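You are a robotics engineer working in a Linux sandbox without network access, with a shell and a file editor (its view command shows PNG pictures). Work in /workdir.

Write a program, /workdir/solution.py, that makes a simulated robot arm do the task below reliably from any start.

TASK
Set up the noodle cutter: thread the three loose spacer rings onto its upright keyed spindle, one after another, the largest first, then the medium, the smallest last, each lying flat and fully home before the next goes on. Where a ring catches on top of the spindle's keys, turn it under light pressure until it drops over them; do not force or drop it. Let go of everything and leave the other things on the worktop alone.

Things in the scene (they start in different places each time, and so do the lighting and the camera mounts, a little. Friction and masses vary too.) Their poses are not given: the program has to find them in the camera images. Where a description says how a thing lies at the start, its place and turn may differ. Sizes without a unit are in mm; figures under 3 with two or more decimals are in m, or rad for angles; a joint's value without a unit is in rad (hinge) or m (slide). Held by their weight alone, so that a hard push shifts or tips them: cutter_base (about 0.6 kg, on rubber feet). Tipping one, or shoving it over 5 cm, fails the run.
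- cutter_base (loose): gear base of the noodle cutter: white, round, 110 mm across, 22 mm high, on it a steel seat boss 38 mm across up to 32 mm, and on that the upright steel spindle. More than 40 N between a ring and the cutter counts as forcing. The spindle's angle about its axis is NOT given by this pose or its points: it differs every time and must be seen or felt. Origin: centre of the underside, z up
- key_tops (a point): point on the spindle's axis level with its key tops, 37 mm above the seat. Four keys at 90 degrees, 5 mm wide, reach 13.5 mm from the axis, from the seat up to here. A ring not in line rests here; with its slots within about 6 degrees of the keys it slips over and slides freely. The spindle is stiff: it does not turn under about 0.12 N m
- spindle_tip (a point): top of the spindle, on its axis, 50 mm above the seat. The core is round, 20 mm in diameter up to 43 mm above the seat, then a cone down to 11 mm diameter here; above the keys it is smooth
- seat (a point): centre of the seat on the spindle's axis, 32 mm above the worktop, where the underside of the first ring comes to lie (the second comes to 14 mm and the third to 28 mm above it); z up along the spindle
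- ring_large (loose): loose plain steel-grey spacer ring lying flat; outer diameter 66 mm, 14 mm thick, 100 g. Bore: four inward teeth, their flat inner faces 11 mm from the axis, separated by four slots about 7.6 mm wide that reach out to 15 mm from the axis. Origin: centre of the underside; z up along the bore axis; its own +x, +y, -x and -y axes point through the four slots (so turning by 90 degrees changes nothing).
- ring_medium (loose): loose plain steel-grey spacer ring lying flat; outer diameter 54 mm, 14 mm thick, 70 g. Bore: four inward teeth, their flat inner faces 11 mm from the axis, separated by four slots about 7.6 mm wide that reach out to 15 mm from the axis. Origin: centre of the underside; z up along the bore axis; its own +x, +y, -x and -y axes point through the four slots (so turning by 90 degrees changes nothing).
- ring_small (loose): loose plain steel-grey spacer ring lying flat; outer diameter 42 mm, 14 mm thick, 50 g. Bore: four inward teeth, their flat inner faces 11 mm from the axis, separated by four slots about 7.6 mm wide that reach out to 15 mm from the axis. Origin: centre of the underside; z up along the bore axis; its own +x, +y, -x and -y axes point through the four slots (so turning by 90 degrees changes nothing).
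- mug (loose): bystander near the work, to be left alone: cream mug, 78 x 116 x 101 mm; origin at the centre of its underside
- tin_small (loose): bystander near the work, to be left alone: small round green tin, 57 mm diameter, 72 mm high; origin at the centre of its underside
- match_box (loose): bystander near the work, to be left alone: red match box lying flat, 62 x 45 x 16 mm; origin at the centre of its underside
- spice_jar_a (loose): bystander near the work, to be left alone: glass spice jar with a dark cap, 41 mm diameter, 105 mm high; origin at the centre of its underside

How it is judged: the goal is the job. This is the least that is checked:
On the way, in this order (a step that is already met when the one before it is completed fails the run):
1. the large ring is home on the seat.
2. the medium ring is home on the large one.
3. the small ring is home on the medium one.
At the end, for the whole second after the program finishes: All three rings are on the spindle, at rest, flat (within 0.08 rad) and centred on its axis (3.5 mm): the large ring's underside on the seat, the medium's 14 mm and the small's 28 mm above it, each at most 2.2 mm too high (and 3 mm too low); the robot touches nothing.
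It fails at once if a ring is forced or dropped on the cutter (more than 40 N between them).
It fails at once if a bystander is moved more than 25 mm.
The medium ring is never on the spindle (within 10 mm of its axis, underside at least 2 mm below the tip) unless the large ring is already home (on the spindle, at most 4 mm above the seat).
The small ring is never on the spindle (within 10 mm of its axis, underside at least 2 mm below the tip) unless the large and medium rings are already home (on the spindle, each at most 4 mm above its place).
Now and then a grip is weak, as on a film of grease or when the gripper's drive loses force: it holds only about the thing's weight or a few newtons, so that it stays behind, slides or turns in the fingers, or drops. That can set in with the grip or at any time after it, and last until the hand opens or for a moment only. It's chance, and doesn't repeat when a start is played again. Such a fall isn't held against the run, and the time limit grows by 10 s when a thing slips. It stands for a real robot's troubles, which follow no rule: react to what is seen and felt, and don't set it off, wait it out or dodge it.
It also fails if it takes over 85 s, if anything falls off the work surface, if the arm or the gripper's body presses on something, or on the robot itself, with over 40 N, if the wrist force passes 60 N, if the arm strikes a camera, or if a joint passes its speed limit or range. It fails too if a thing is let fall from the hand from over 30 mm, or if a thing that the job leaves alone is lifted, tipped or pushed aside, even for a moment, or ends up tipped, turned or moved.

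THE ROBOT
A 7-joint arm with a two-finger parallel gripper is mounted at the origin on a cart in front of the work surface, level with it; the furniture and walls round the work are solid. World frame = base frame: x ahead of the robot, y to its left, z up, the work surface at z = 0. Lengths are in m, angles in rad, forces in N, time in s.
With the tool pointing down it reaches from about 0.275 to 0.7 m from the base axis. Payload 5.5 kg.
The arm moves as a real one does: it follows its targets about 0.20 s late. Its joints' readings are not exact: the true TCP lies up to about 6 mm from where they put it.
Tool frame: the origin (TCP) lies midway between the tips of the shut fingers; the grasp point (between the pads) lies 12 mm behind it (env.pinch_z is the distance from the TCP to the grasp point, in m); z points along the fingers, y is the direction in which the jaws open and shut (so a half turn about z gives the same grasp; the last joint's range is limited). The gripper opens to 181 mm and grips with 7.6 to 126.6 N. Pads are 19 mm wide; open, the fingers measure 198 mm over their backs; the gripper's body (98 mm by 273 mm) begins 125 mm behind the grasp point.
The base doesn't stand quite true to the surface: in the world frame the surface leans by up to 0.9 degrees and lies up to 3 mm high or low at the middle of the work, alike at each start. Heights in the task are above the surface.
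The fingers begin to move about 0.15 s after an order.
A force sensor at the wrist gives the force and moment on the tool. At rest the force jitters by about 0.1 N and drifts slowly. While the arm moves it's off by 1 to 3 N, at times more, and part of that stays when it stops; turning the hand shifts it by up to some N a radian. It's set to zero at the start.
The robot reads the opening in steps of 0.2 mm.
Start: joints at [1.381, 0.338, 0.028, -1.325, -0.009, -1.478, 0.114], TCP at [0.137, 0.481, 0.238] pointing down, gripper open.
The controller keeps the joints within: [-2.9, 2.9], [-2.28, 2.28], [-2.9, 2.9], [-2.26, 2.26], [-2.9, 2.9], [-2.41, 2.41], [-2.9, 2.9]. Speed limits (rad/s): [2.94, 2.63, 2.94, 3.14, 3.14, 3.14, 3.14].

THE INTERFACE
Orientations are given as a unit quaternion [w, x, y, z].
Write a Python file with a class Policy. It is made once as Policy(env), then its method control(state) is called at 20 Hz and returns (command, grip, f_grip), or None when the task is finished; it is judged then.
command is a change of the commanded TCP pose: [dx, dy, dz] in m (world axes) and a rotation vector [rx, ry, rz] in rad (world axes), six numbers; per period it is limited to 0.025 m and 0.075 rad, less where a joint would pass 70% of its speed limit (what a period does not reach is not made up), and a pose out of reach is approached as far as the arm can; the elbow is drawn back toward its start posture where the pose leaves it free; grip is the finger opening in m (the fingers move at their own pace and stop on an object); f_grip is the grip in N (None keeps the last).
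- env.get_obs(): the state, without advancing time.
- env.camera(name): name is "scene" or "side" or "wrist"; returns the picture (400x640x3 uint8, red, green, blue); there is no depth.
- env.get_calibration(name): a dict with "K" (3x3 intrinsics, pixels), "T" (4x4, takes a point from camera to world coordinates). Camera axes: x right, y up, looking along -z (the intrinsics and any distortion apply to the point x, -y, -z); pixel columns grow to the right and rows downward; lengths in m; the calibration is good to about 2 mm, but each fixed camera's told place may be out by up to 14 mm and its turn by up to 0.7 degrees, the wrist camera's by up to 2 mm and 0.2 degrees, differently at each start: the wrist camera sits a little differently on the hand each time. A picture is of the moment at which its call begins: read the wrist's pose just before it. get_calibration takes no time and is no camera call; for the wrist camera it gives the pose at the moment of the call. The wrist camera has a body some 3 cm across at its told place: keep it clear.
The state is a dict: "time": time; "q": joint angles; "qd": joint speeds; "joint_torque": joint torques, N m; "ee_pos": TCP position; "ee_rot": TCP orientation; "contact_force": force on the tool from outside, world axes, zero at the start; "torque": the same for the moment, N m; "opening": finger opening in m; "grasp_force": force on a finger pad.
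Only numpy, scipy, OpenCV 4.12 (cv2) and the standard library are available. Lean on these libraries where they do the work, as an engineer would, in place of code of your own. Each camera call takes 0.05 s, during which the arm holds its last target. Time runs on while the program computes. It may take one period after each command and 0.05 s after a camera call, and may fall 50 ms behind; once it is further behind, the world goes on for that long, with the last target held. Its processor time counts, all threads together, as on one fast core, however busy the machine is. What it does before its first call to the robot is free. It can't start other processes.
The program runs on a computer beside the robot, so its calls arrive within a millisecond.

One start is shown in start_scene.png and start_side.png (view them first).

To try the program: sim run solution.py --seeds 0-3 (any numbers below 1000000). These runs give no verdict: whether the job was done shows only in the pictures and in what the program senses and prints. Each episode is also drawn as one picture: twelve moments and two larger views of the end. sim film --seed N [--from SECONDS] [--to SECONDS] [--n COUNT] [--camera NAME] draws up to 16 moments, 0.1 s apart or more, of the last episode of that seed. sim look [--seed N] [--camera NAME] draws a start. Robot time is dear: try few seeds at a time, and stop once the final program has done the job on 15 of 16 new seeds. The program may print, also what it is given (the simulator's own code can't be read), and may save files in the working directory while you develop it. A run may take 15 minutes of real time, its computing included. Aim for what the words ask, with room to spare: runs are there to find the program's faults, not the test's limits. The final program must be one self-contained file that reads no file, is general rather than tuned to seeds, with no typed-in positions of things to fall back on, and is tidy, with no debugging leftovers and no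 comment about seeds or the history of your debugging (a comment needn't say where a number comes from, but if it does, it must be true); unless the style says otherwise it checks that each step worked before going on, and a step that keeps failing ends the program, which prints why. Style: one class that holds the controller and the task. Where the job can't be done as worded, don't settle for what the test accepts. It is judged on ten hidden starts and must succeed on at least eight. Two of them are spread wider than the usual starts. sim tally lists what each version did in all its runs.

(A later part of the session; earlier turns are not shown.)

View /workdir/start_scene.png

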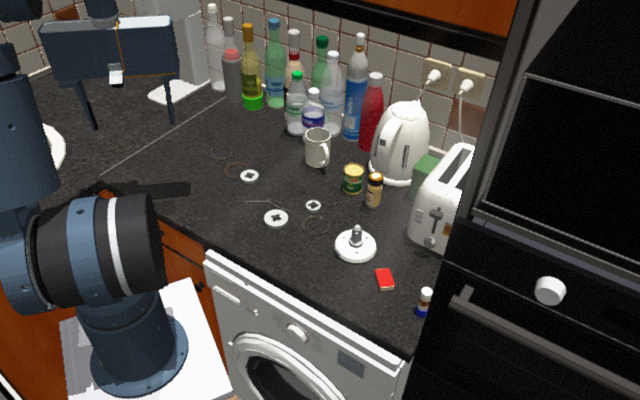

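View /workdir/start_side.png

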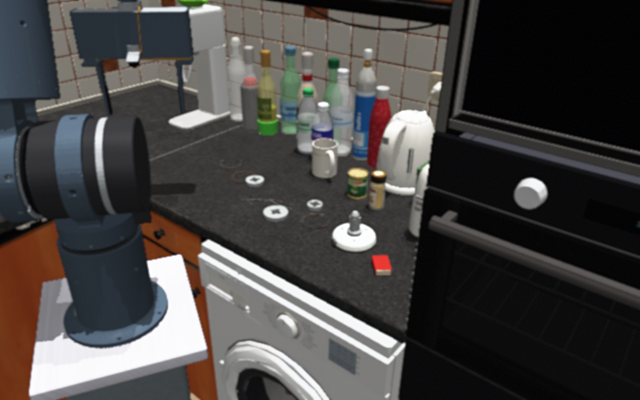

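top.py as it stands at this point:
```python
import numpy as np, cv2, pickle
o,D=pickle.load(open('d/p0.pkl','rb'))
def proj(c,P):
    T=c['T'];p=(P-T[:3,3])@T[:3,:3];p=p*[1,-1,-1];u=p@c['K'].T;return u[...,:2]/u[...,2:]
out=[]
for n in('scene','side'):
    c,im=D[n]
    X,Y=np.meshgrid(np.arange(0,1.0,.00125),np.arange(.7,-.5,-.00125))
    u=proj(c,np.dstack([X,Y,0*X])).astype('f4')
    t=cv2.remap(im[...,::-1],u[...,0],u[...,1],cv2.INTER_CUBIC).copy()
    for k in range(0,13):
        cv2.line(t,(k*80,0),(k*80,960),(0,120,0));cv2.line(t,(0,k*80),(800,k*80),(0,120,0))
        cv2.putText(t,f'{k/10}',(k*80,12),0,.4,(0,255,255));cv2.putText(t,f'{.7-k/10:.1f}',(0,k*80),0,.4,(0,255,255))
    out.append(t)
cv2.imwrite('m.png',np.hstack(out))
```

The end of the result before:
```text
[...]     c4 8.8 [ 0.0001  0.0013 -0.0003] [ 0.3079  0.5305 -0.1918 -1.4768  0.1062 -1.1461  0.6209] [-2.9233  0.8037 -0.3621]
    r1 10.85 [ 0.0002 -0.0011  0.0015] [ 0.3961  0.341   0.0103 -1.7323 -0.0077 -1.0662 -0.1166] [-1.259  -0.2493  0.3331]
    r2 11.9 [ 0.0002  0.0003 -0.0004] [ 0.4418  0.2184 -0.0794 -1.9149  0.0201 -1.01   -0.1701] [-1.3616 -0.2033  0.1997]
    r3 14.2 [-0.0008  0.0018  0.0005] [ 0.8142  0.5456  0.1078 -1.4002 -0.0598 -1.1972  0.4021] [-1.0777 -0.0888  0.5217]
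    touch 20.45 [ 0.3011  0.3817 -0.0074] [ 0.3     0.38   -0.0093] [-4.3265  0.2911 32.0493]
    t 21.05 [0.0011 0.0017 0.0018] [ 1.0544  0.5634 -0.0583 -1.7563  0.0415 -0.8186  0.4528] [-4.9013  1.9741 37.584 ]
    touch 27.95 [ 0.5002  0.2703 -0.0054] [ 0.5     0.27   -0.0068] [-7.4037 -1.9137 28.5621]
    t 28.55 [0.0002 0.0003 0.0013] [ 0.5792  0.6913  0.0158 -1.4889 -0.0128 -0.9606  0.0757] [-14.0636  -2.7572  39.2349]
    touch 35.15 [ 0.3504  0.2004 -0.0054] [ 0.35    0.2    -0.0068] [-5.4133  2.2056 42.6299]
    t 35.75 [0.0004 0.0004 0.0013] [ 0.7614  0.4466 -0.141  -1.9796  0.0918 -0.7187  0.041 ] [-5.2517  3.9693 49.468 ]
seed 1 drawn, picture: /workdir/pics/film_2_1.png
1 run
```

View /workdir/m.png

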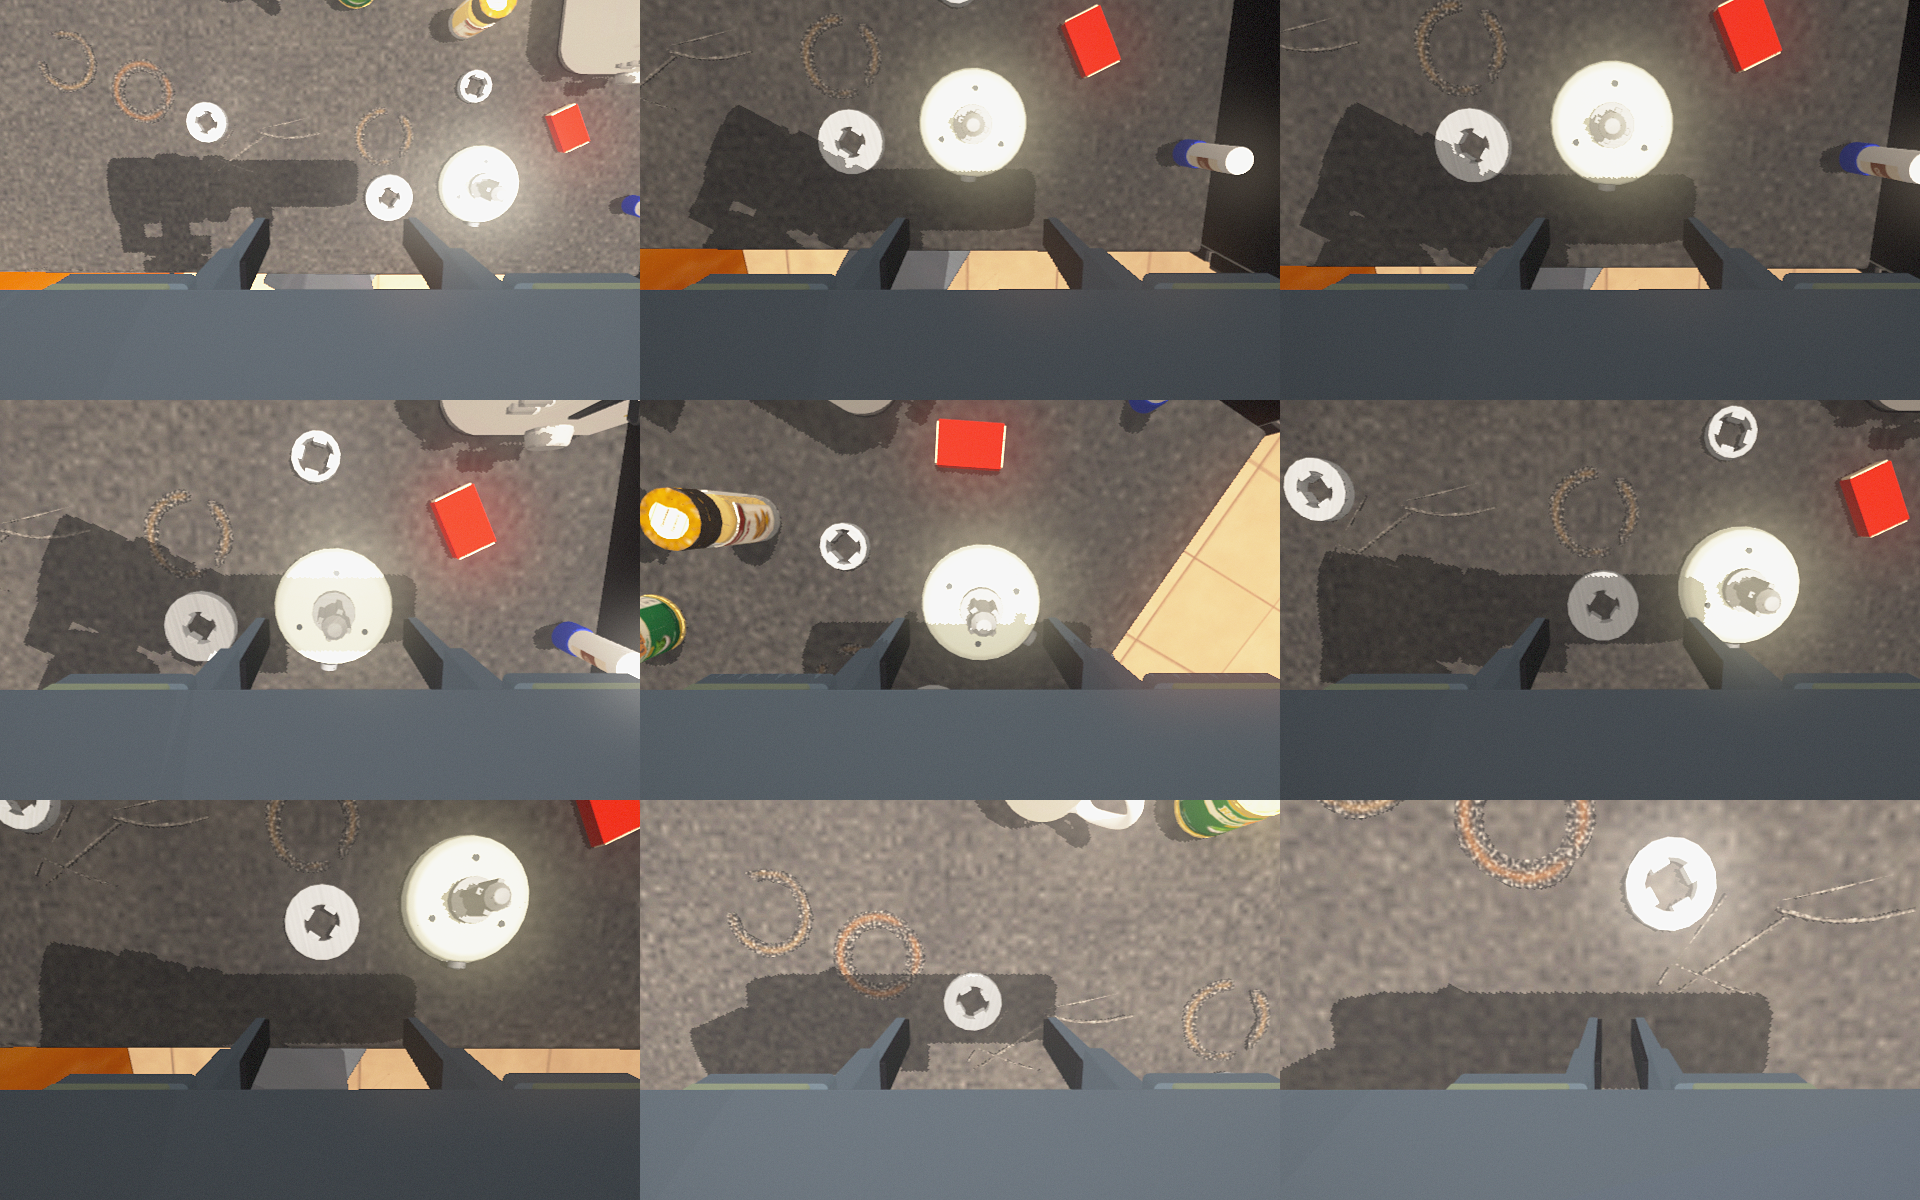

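```bash
cd /workdir; cp d/p1.pkl d/p1_s1.pkl; python3 -c "
import pickle,cv2,numpy as np
L,P=pickle.load(open('d/p1.pkl','rb'))
I=[p[3][...,::-1] for p in P]
C=[(1,333,123),(2,332,123),(3,333,210),(4,342,205),(5,470,190),(6,478,100),(6,322,122),(8,390,84)]
Z=[cv2.resize(I[i][y-50:y+50,x-50:x+50],None,fx=4.5,fy=4.5,interpolation=cv2.INTER_CUBIC) for i,x,y in C]
cv2.imwrite('m.png',np.vstack([np.hstack(Z[:4]),np.hstack(Z[4:])]))
np.set_printoptions(precision=2,suppress=True,linewidth=200)
for st,p,r in L:
  t=st['time']
  if 3.4<t<7 or 19<t<21.6: print('%.2f'%t,p*1e3,(st['ee_pos']-p)*1e3,st['contact_force'],st['torque'])
"; python3 -c "import matplotlib; print(matplotlib.__version__)"
```

View /workdir/m.png

```text
3.45 [437.6   90.9  203.71] [-5.14 47.49 28.79] [-1.45  0.32  1.52] [ 0.03  0.   -0.  ]
3.50 [439.3   78.45 196.36] [-5.18 47.85 29.07] [-2.55  0.26 -0.72] [0.05 0.04 0.  ]
3.55 [440.94  66.43 189.25] [-5.06 47.55 29.39] [-2.21  0.46 -1.65] [ 0.02  0.01 -0.01]
3.60 [442.5  55.  182.5] [-4.74 46.61 29.79] [-1.48 -0.61 -2.2 ] [-0.01  0.03 -0.02]
3.65 [443.96  44.31 176.18] [-4.32 45.03 29.79] [-1.06 -0.24 -2.31] [-0.02  0.02  0.03]
3.70 [445.29  34.51 170.39] [-3.89 42.78 29.06] [-1.7  -1.24 -1.44] [-0.04  0.01  0.01]
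3.75 [446.49  25.74 165.21] [-3.52 39.9  27.59] [ 1.31 -0.21 -0.19] [-0.04  0.02 -0.  ]
3.80 [447.53  18.1  160.69] [-3.19 36.45 25.55] [ 0.24 -1.07 -0.05] [-0.05  0.01 -0.  ]
3.85 [448.4   11.7  156.91] [-2.86 32.52 23.11] [-0.51  0.05 -1.86] [-0.04  0.02  0.01]
3.90 [449.1    6.63 153.92] [-2.49 28.12 20.39] [-2.62 -0.64 -1.33] [-0.07  0.01  0.01]
3.95 [449.6    2.97 151.75] [-2.07 23.33 17.47] [-3.38 -1.48 -3.66] [-0.05  0.01 -0.  ]
4.00 [449.9    0.74 150.44] [-1.6  18.22 14.41] [-1.73 -0.33 -1.42] [-0.05  0.03 -0.01]
4.05 [450.   0. 150.] [-1.09 12.77 11.22] [-0.98  0.01 -0.04] [-0.09 -0.   -0.01]
4.10 [450.   0. 150.] [-0.59  8.05  8.25] [-1.68 -0.77 -0.66] [-0.08  0.    0.01]
4.15 [450.   0. 150.] [-0.3   4.44  5.94] [-0.85 -1.24  0.07] [-0.05  0.01  0.  ]
4.20 [450.   0. 150.] [-0.21  1.75  4.3 ] [-1.4  -1.16 -0.23] [-0.04  0.03 -0.01]
4.25 [450.   0. 150.] [-0.2  -0.24  3.26] [-1.26 -1.26 -0.59] [-0.03  0.01  0.01]
4.30 [450.   0. 150.] [-0.22 -1.29  2.59] [-1.2  -0.68 -0.17] [-0.07  0.04 -0.01]
4.35 [450.   0. 150.] [-0.17 -1.21  2.06] [-1.42 -0.59  0.4 ] [-0.04  0.04 -0.  ]
4.40 [450.   0. 150.] [-0.09 -0.39  1.49] [-1.6  -0.1   0.64] [-0.01  0.01 -0.  ]
4.45 [450.   0. 150.] [-0.08  0.6   0.91] [-1.53 -0.32  0.24] [ 0.01  0.03 -0.01]
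4.50 [450.   0. 150.] [-0.16  1.42  0.37] [-1.15  0.11  0.52] [ 0.03 -0.01  0.01]
4.55 [450.   0. 150.] [-0.28  1.99 -0.11] [-0.69 -0.11  0.26] [ 0.02  0.01 -0.  ]
4.60 [450.   0. 150.] [-0.44  2.37 -0.56] [-0.92 -0.11  0.19] [0.05 0.01 0.01]
4.65 [450.   0. 150.] [-0.55  1.99 -0.89] [-0.89 -0.77  0.39] [-0.   -0.    0.02]
4.75 [450.    0.  148.1] [-0.7   1.11  0.47] [-1.14 -0.01  0.08] [ 0.01  0.01 -0.  ]
4.80 [450.     0.   142.68] [-0.57  0.94  5.81] [-1.32  0.    0.47] [-0.01  0.01  0.  ]
4.85 [450.     0.   134.57] [-0.08  0.81 13.55] [-0.96 -0.09  1.11] [-0.01  0.03  0.  ]
4.90 [450.   0. 125.] [ 0.71  0.77 21.63] [-1.5  -0.13  0.87] [0.01 0.01 0.  ]
4.95 [450.     0.   115.43] [ 1.64  0.76 28.48] [-1.99 -1.    1.15] [ 0.    0.02 -0.01]
5.00 [450.     0.   107.32] [ 2.31  0.55 32.11] [-2.09 -0.97  2.3 ] [0.01 0.01 0.01]
5.05 [450.    0.  101.9] [ 2.5   0.1  31.19] [-2.71 -0.54  0.72] [ 0.01  0.02 -0.01]
5.10 [450.   0. 100.] [ 2.21 -0.46 25.66] [-1.2   0.41 -0.07] [0.   0.01 0.  ]
5.15 [450.   0. 100.] [ 1.51 -1.04 18.3 ] [-1.11 -0.96 -0.2 ] [0.   0.01 0.01]
5.20 [450.   0. 100.] [ 0.63 -1.48 12.16] [-1.88 -0.21 -0.88] [-0.    0.03  0.03]
5.25 [450.   0. 100.] [ 0.04 -1.7   7.74] [-1.68  0.36 -2.51] [0.   0.05 0.  ]
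5.30 [450.   0. 100.] [-0.02 -1.48  4.95] [-1.71 -0.79 -0.4 ] [0.01 0.05 0.01]
5.35 [450.   0. 100.] [ 0.21 -0.99  3.37] [-1.52 -0.79 -0.35] [0.03 0.   0.  ]
5.40 [450.   0. 100.] [ 0.54 -0.7   2.59] [-1.44 -0.65 -0.42] [ 0.01  0.01 -0.  ]
5.45 [450.   0. 100.] [ 0.73 -0.43  2.13] [-1.28 -0.44 -0.07] [-0.    0.01  0.  ]
5.50 [450.   0. 100.] [ 0.73 -0.18  1.72] [-1.39 -0.64  0.15] [ 0.01  0.   -0.01]
5.55 [450.   0. 100.] [0.59 0.09 1.32] [-0.99 -0.4   0.21] [ 0.    0.03 -0.  ]
5.60 [450.   0. 100.] [0.43 0.35 0.97] [-1.52  0.03 -0.02] [0.01 0.01 0.  ]
5.65 [450.   0. 100.] [0.26 0.63 0.64] [-1.3  -0.25 -0.26] [ 0.02  0.01 -0.  ]
5.70 [450.   0. 100.] [0.11 0.89 0.35] [-1.58 -0.37 -0.12] [0.01 0.04 0.01]
5.80 [452.47   1.52 100.  ] [-2.66 -0.14 -0.18] [-1.31 -0.37  0.02] [-0.    0.02  0.  ]
5.85 [459.52   5.86 100.  ] [-9.69 -4.19 -0.31] [-1.27 -0.47  0.14] [-0.03  0.   -0.01]
5.90 [470.06  12.35 100.  ] [-20.11 -10.13  -0.48] [-1.87 -0.05  0.62] [0.   0.01 0.01]
5.95 [482.5  20.  100. ] [-31.09 -16.91  -0.78] [-4.25 -1.24 -1.31] [-0.12  0.21 -0.  ]
6.00 [494.94  27.65 100.  ] [-38.59 -21.94  -0.18] [-5.06 -3.03  0.48] [-0.14  0.25 -0.02]
6.05 [505.48  34.14 100.  ] [-40.71 -23.79   0.74] [-2.04 -2.61  1.78] [-0.09  0.16  0.  ]
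6.10 [512.53  38.48 100.  ] [-37.33 -22.19   1.2 ] [-2.01 -0.08  0.77] [-0.04  0.05  0.01]
6.15 [515.  40. 100.] [-29.3  -17.24   0.9 ] [0.06 0.5  0.26] [ 0.02 -0.05 -0.  ]
6.20 [515.  40. 100.] [-20.02 -11.    -0.07] [-0.65  1.7   0.91] [ 0.07 -0.14  0.01]
6.25 [515.  40. 100.] [-13.05  -5.93  -1.42] [0.39 2.04 1.07] [ 0.12 -0.17  0.01]
6.30 [515.  40. 100.] [-8.71 -2.63 -2.61] [ 0.49  0.8  -1.22] [ 0.12 -0.14  0.  ]
6.35 [515.  40. 100.] [-6.39 -1.15 -3.01] [-1.2   0.29 -1.1 ] [ 0.08 -0.05 -0.  ]
6.40 [515.  40. 100.] [-4.82 -0.71 -2.51] [-1.13  0.75  0.03] [ 0.04 -0.01  0.  ]
6.45 [515.  40. 100.] [-3.42 -0.71 -1.49] [-0.64 -0.26  0.13] [ 0.02 -0.03  0.01]
6.50 [515.  40. 100.] [-2.37 -0.75 -0.74] [-0.85 -0.8  -0.09] [-0.   -0.01  0.  ]
6.55 [515.  40. 100.] [-1.64 -0.65 -0.29] [-1.13  0.18  0.38] [-0.02  0.01  0.01]
6.60 [515.  40. 100.] [-1.17 -0.45 -0.07] [-1.1  -0.08 -0.21] [-0.01  0.02 -0.  ]
6.65 [515.  40. 100.] [-0.87 -0.23  0.02] [-1.19 -0.28  0.1 ] [-0.01 -0.    0.01]
6.70 [515.  40. 100.] [-0.65 -0.06  0.03] [-1.58 -0.57  0.26] [0.01 0.02 0.  ]
6.75 [515.  40. 100.] [-0.53  0.05 -0.01] [-1.14 -0.09  0.21] [0.01 0.01 0.  ]
6.85 [515.  40. 100.] [-0.35  0.12 -0.13] [-1.27 -0.02 -0.  ] [0.02 0.01 0.01]
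6.90 [515.  40. 100.] [-0.29  0.19 -0.19] [-1.3  -0.16 -0.07] [0.   0.02 0.01]
6.95 [515.  40. 100.] [-0.24  0.21 -0.22] [-1.54  0.05  0.09] [ 0.01  0.01 -0.  ]
19.05 [300.   380.    -4.75] [0.49 0.87 1.64] [-1.23 -0.33 -0.05] [-0.01  0.01 -0.01]
19.10 [300. 380.  -5.] [0.52 0.92 1.65] [-1.21 -0.37 -0.18] [-0.02  0.01 -0.  ]
19.15 [300.   380.    -5.25] [0.56 0.96 1.67] [-1.3  -0.86 -0.31] [-0.01  0.01  0.  ]
19.20 [300.  380.   -5.5] [0.57 1.   1.69] [-1.44 -0.6   0.23] [ 0.01  0.   -0.01]
19.25 [300.   380.    -5.75] [0.61 1.04 1.71] [-0.99 -0.69  0.45] [-0.01  0.01 -0.01]
19.30 [300. 380.  -6.] [0.63 1.09 1.73] [-1.2  -0.57 -0.18] [-0.    0.   -0.01]
19.35 [300.   380.    -6.25] [0.66 1.15 1.75] [-1.2  -0.31 -0.11] [-0.02  0.    0.  ]
19.40 [300.  380.   -6.5] [0.69 1.19 1.77] [-0.85 -0.66 -0.09] [-0.01  0.   -0.01]
19.45 [300.   380.    -6.75] [0.73 1.24 1.8 ] [-1.09 -0.79  0.16] [-0.02  0.01 -0.01]
19.50 [300. 380.  -7.] [0.76 1.3  1.82] [-1.27 -0.36  0.26] [-0.01  0.   -0.01]
19.55 [300.   380.    -7.25] [0.78 1.34 1.84] [-1.2  -0.46 -0.16] [-0.01  0.02 -0.01]
19.60 [300.  380.   -7.5] [0.83 1.4  1.87] [-1.31 -0.56  0.3 ] [-0.    0.02  0.  ]
19.65 [300.   380.    -7.75] [0.85 1.46 1.88] [-1.43 -0.48  0.08] [-0.01  0.01 -0.02]
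19.70 [300. 380.  -8.] [0.9  1.5  1.91] [-1.6  -0.74  0.26] [0.01 0.02 0.  ]
19.75 [300.   380.    -8.25] [0.93 1.56 1.93] [-1.52 -0.74  0.09] [-0.    0.01 -0.  ]
19.80 [300.  380.   -8.5] [0.96 1.62 1.96] [-1.05 -0.81  0.08] [ 0.   -0.01 -0.  ]
19.85 [300.   380.    -8.75] [1.   1.68 1.98] [-1.43 -0.54 -0.06] [-0.01  0.02 -0.02]
19.90 [300. 380.  -9.] [1.03 1.74 2.01] [-1.48 -0.4  -0.19] [ 0.    0.01 -0.  ]
19.95 [300.   380.    -9.25] [1.06 1.75 2.04] [-2.37 -0.99  5.39] [-0.22  0.27 -0.02]
20.00 [300.   380.    -9.25] [1.08 1.75 1.95] [-4.59 -0.44 20.26] [-0.28  0.76 -0.03]
20.05 [300.   380.    -9.25] [1.08 1.76 1.93] [-5.4  -1.   23.64] [-0.44  0.93 -0.04]
20.10 [300.   380.    -9.25] [1.08 1.75 1.93] [-5.53 -1.5  23.31] [-0.6   0.99 -0.06]
20.15 [300.   380.    -9.25] [1.08 1.75 1.92] [-6.   -1.64 25.46] [-0.63  1.08 -0.05]
20.20 [300.   380.    -9.25] [1.09 1.75 1.9 ] [-6.15 -1.31 28.22] [-0.62  1.14 -0.07]
20.25 [300.   380.    -9.25] [1.08 1.76 1.89] [-6.1  -1.38 29.41] [-0.59  1.15 -0.07]
20.30 [300.   380.    -9.25] [1.1  1.75 1.89] [-6.24 -1.18 29.6 ] [-0.56  1.15 -0.05]
20.35 [300.   380.    -9.25] [1.09 1.75 1.89] [-6.01 -1.1  30.42] [-0.51  1.1  -0.06]
20.40 [300.   380.    -9.25] [1.07 1.74 1.88] [-6.17 -0.96 31.1 ] [-0.45  1.08 -0.05]
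20.45 [300.   380.    -9.25] [1.08 1.74 1.88] [-5.86 -0.46 31.67] [-0.38  1.07 -0.05]
20.50 [300.   380.    -9.25] [1.08 1.74 1.88] [-5.87 -0.27 32.35] [-0.34  1.03 -0.05]
20.55 [300.   380.    -9.25] [1.08 1.73 1.87] [-5.8  -0.15 32.78] [-0.27  1.01 -0.03]
20.60 [300.   380.    -9.25] [1.08 1.73 1.87] [-5.85  0.28 33.35] [-0.22  0.96 -0.05]
20.65 [300.   380.    -9.25] [1.07 1.72 1.86] [-5.6   0.34 33.77] [-0.14  0.95 -0.05]
20.70 [300.   380.    -9.25] [1.07 1.72 1.86] [-5.43  0.61 34.43] [-0.09  0.9  -0.04]
20.75 [300.   380.    -9.25] [1.07 1.72 1.86] [-5.41  0.66 34.83] [-0.03  0.87 -0.03]
20.80 [300.   380.    -9.25] [1.08 1.71 1.86] [-5.31  0.88 35.27] [ 0.03  0.83 -0.02]
20.85 [300.   380.    -9.25] [1.08 1.72 1.86] [-5.33  1.14 35.74] [ 0.08  0.81 -0.03]
20.90 [300.   380.    -9.25] [1.07 1.72 1.85] [-5.11  1.13 36.18] [ 0.12  0.79 -0.04]
20.95 [300.   380.    -9.25] [1.06 1.7  1.84] [-5.13  1.4  36.59] [ 0.21  0.75 -0.02]
21.00 [300.   380.    -9.25] [1.08 1.7  1.85] [-5.03  1.77 37.13] [ 0.26  0.73 -0.02]
21.05 [300.   380.    -9.25] [1.07 1.69 1.84] [-4.9   1.97 37.58] [ 0.31  0.7  -0.01]
21.15 [300.   380.    -7.07] [ 1.07  1.7  -0.34] [-4.72  2.43 38.03] [ 0.43  0.64 -0.01]
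21.20 [300.   380.    -0.73] [ 1.07  1.7  -6.67] [-4.24  3.11 36.68] [0.61 0.53 0.  ]
21.25 [300.   380.     9.15] [  1.07   1.69 -16.53] [-3.99  3.65 34.59] [0.83 0.51 0.  ]
21.30 [300.   380.    21.59] [  0.64   1.09 -28.77] [3.43 6.37 3.85] [ 1.19 -0.79  0.05]
21.35 [300.   380.    35.37] [ -2.41  -3.39 -40.86] [-2.51 -1.4  -2.91] [-0.13  0.08 -0.  ]
21.40 [300.   380.    49.16] [ -4.63  -6.46 -49.62] [-3.2 -3.  -2.3] [-0.14  0.09 -0.01]
21.45 [300.  380.   61.6] [ -5.26  -6.72 -53.44] [-1.2  -1.87 -1.09] [-0.04  0.02  0.01]
21.50 [300.   380.    71.48] [ -5.17  -5.57 -52.1 ] [-2.24 -0.8  -2.4 ] [ 0.01 -0.    0.01]
21.55 [300.   380.    77.82] [ -4.89  -3.92 -46.05] [-2.77  0.46  0.46] [ 0.02 -0.03  0.01]
Traceback (most recent call last):
  File "<string>", line 1, in <module>
    import matplotlib; print(matplotlib.__version__)
    ^^^^^^^^^^^^^^^^^
ModuleNotFoundError: No module named 'matplotlib'
```

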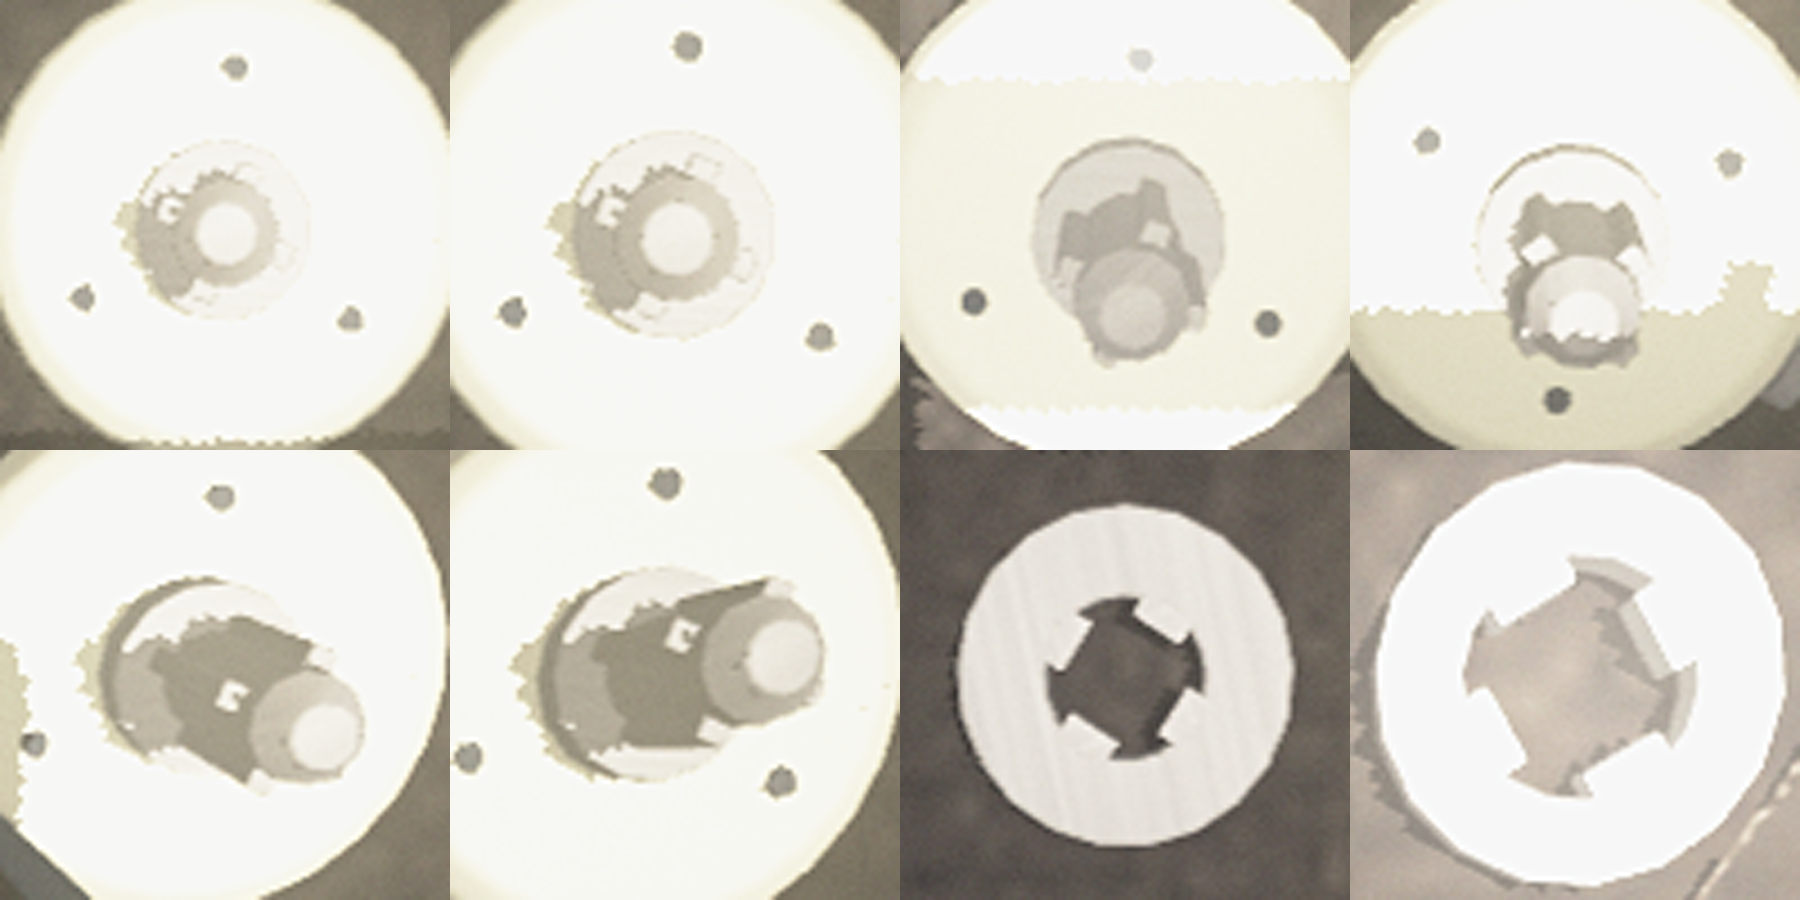

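```bash
cd /workdir; cat > plot.py <<'E'
import numpy as np,cv2
COL=[(0,0,220),(0,150,0),(220,0,0),(0,150,200),(200,0,200),(150,150,0),(0,0,0)]
def plot(t,panels,fn='m.png',W=1600,H=260):
    out=[]
    for name,Y,lim in panels:
        Y=np.asarray(Y).reshape(len(t),-1); im=np.full((H,W,3),255,'u1')
        lo,hi=lim if lim else (Y.min(),Y.max()+1e-9)
        X=(t-t[0])/(t[-1]-t[0])*(W-1)
        for k in range(int(t[0])+1,int(t[-1])+1):
            x=int((k-t[0])/(t[-1]-t[0])*(W-1)); cv2.line(im,(x,0),(x,H),(225,)*3); cv2.putText(im,str(k),(x,H-3),0,.35,(0,0,0))
        for v in np.linspace(lo,hi,9):
            y=int((hi-v)/(hi-lo)*(H-1)); cv2.line(im,(0,y),(W,y),(225,)*3); cv2.putText(im,'%.3g'%v,(0,y+9),0,.35,(0,0,0))
        for j in range(Y.shape[1]):
            cv2.polylines(im,[np.c_[X,np.clip((hi-Y[:,j])/(hi-lo)*(H-1),-5,H+5)].astype('i4')],False,COL[j],1,cv2.LINE_AA)
        cv2.putText(im,name,(60,14),0,.5,(0,0,0)); im[-1]=0; out.append(im)
    cv2.imwrite(fn,np.vstack(out))
E
python3 -c "
import pickle,numpy as np
from plot import plot
from scipy.spatial.transform import Rotation as R
L,P=pickle.load(open('d/p1.pkl','rb'))
L=L[250:]
t=np.array([l[0]['time'] for l in L]);g=lambda k:np.array([l[0][k] for l in L]);p=np.array([l[1] for l in L])
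er=(R.from_quat(g('ee_rot'),scalar_first=True)*R.from_quat([l[2] for l in L]).inv()).as_rotvec()
plot(t,[('err',(g('ee_pos')-p)*1e3,(-4,4)),('rot',np.degrees(er),(-.4,.4)),('qd',g('qd'),(-.02,.02)),('F',g('contact_force'),(-4,4)),('z',p[:,2],None)])
"
```

View /workdir/m.png

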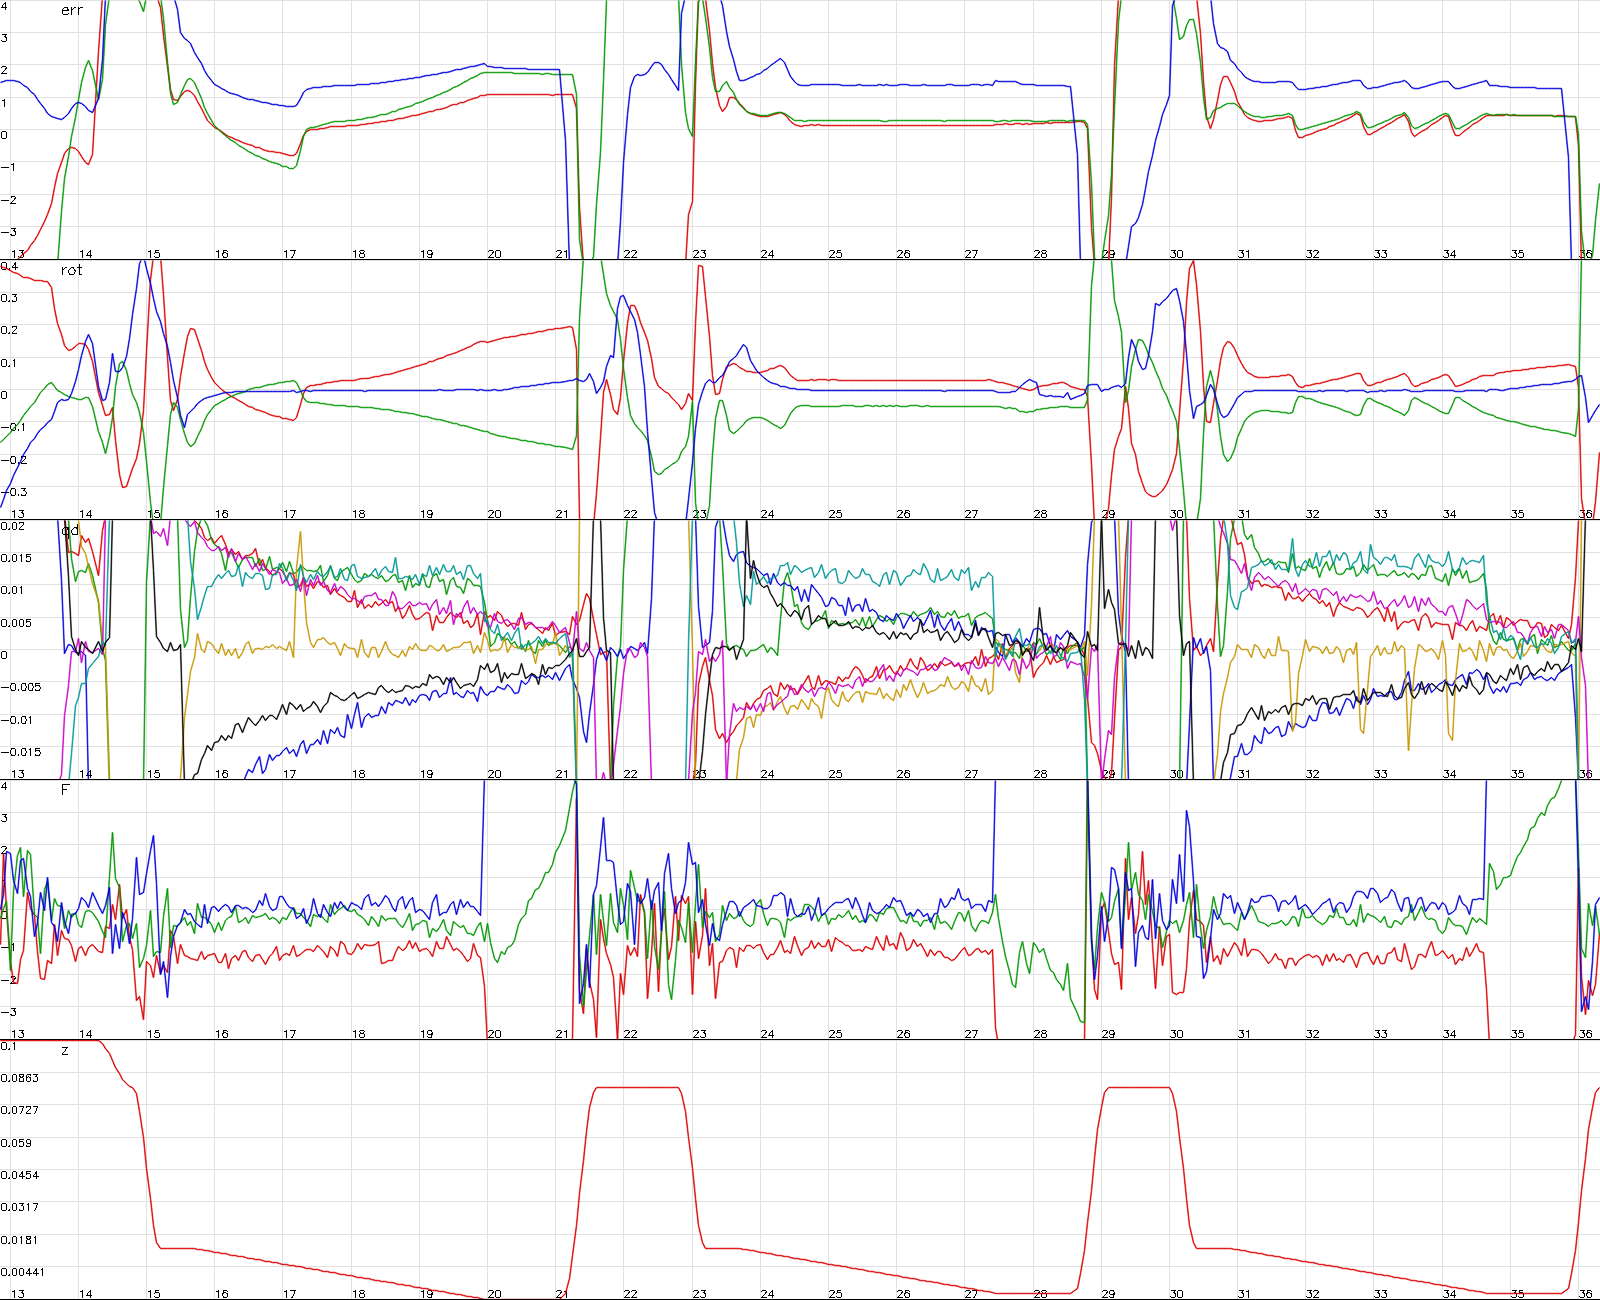

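```bash
cd /workdir; mkdir -p looks; for s in $(seq 0 39); do f=$(sim look --seed $s --camera scene | sed 's/picture: //'); cp $f looks/$s.png; done
cat > reg.py <<'E'
import numpy as np, cv2, pickle
o,D=pickle.load(open('d/p0.pkl','rb'))
def proj(c,P):
    T=c['T'];p=(P-T[:3,3])@T[:3,:3];p=p*[1,-1,-1];u=p@c['K'].T;return u[...,:2]/u[...,2:]
c,ref=D['scene'];ref=ref[...,::-1].copy()
sift=cv2.SIFT_create();k0,d0=sift.detectAndCompute(ref,None)
W=[]
for s in range(40):
    im=cv2.imread(f'looks/{s}.png');k,d=sift.detectAndCompute(im,None)
    m=[a for a,b in cv2.BFMatcher().knnMatch(d,d0,k=2) if a.distance<.75*b.distance]
    H,_=cv2.findHomography(np.float32([k[a.queryIdx].pt for a in m]),np.float32([k0[a.trainIdx].pt for a in m]),cv2.RANSAC,3)
    W.append(cv2.warpPerspective(im,H,(640,400)))
W=np.array(W);mx=W.max(0);md=np.median(W,0).astype('u1')
X,Y=np.meshgrid(np.arange(.2,1.0,.00125),np.arange(.7,-.3,-.00125))
u=proj(c,np.dstack([X,Y,0*X+.012])).astype('f4')
t=cv2.remap(mx,u[...,0],u[...,1],cv2.INTER_CUBIC)
for k in range(0,13):
    cv2.line(t,(k*80,0),(k*80,960),(0,120,0));cv2.line(t,(0,k*80),(800,k*80),(0,120,0))
    cv2.putText(t,f'{.2+k/10:.1f}',(k*80,12),0,.4,(0,255,255));cv2.putText(t,f'{.7-k/10:.1f}',(0,k*80),0,.4,(0,255,255))
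cv2.imwrite('m.png',np.hstack([t,cv2.resize(md,None,fx=2,fy=2,interpolation=cv2.INTER_CUBIC)]))
cv2.imwrite('m2.png',np.vstack([np.hstack([w[110:330,200:470] for w in W[i:i+8]]) for i in range(0,40,8)]))
E
python3 reg.py
```

View /workdir/m.png

View /workdir/m2.png

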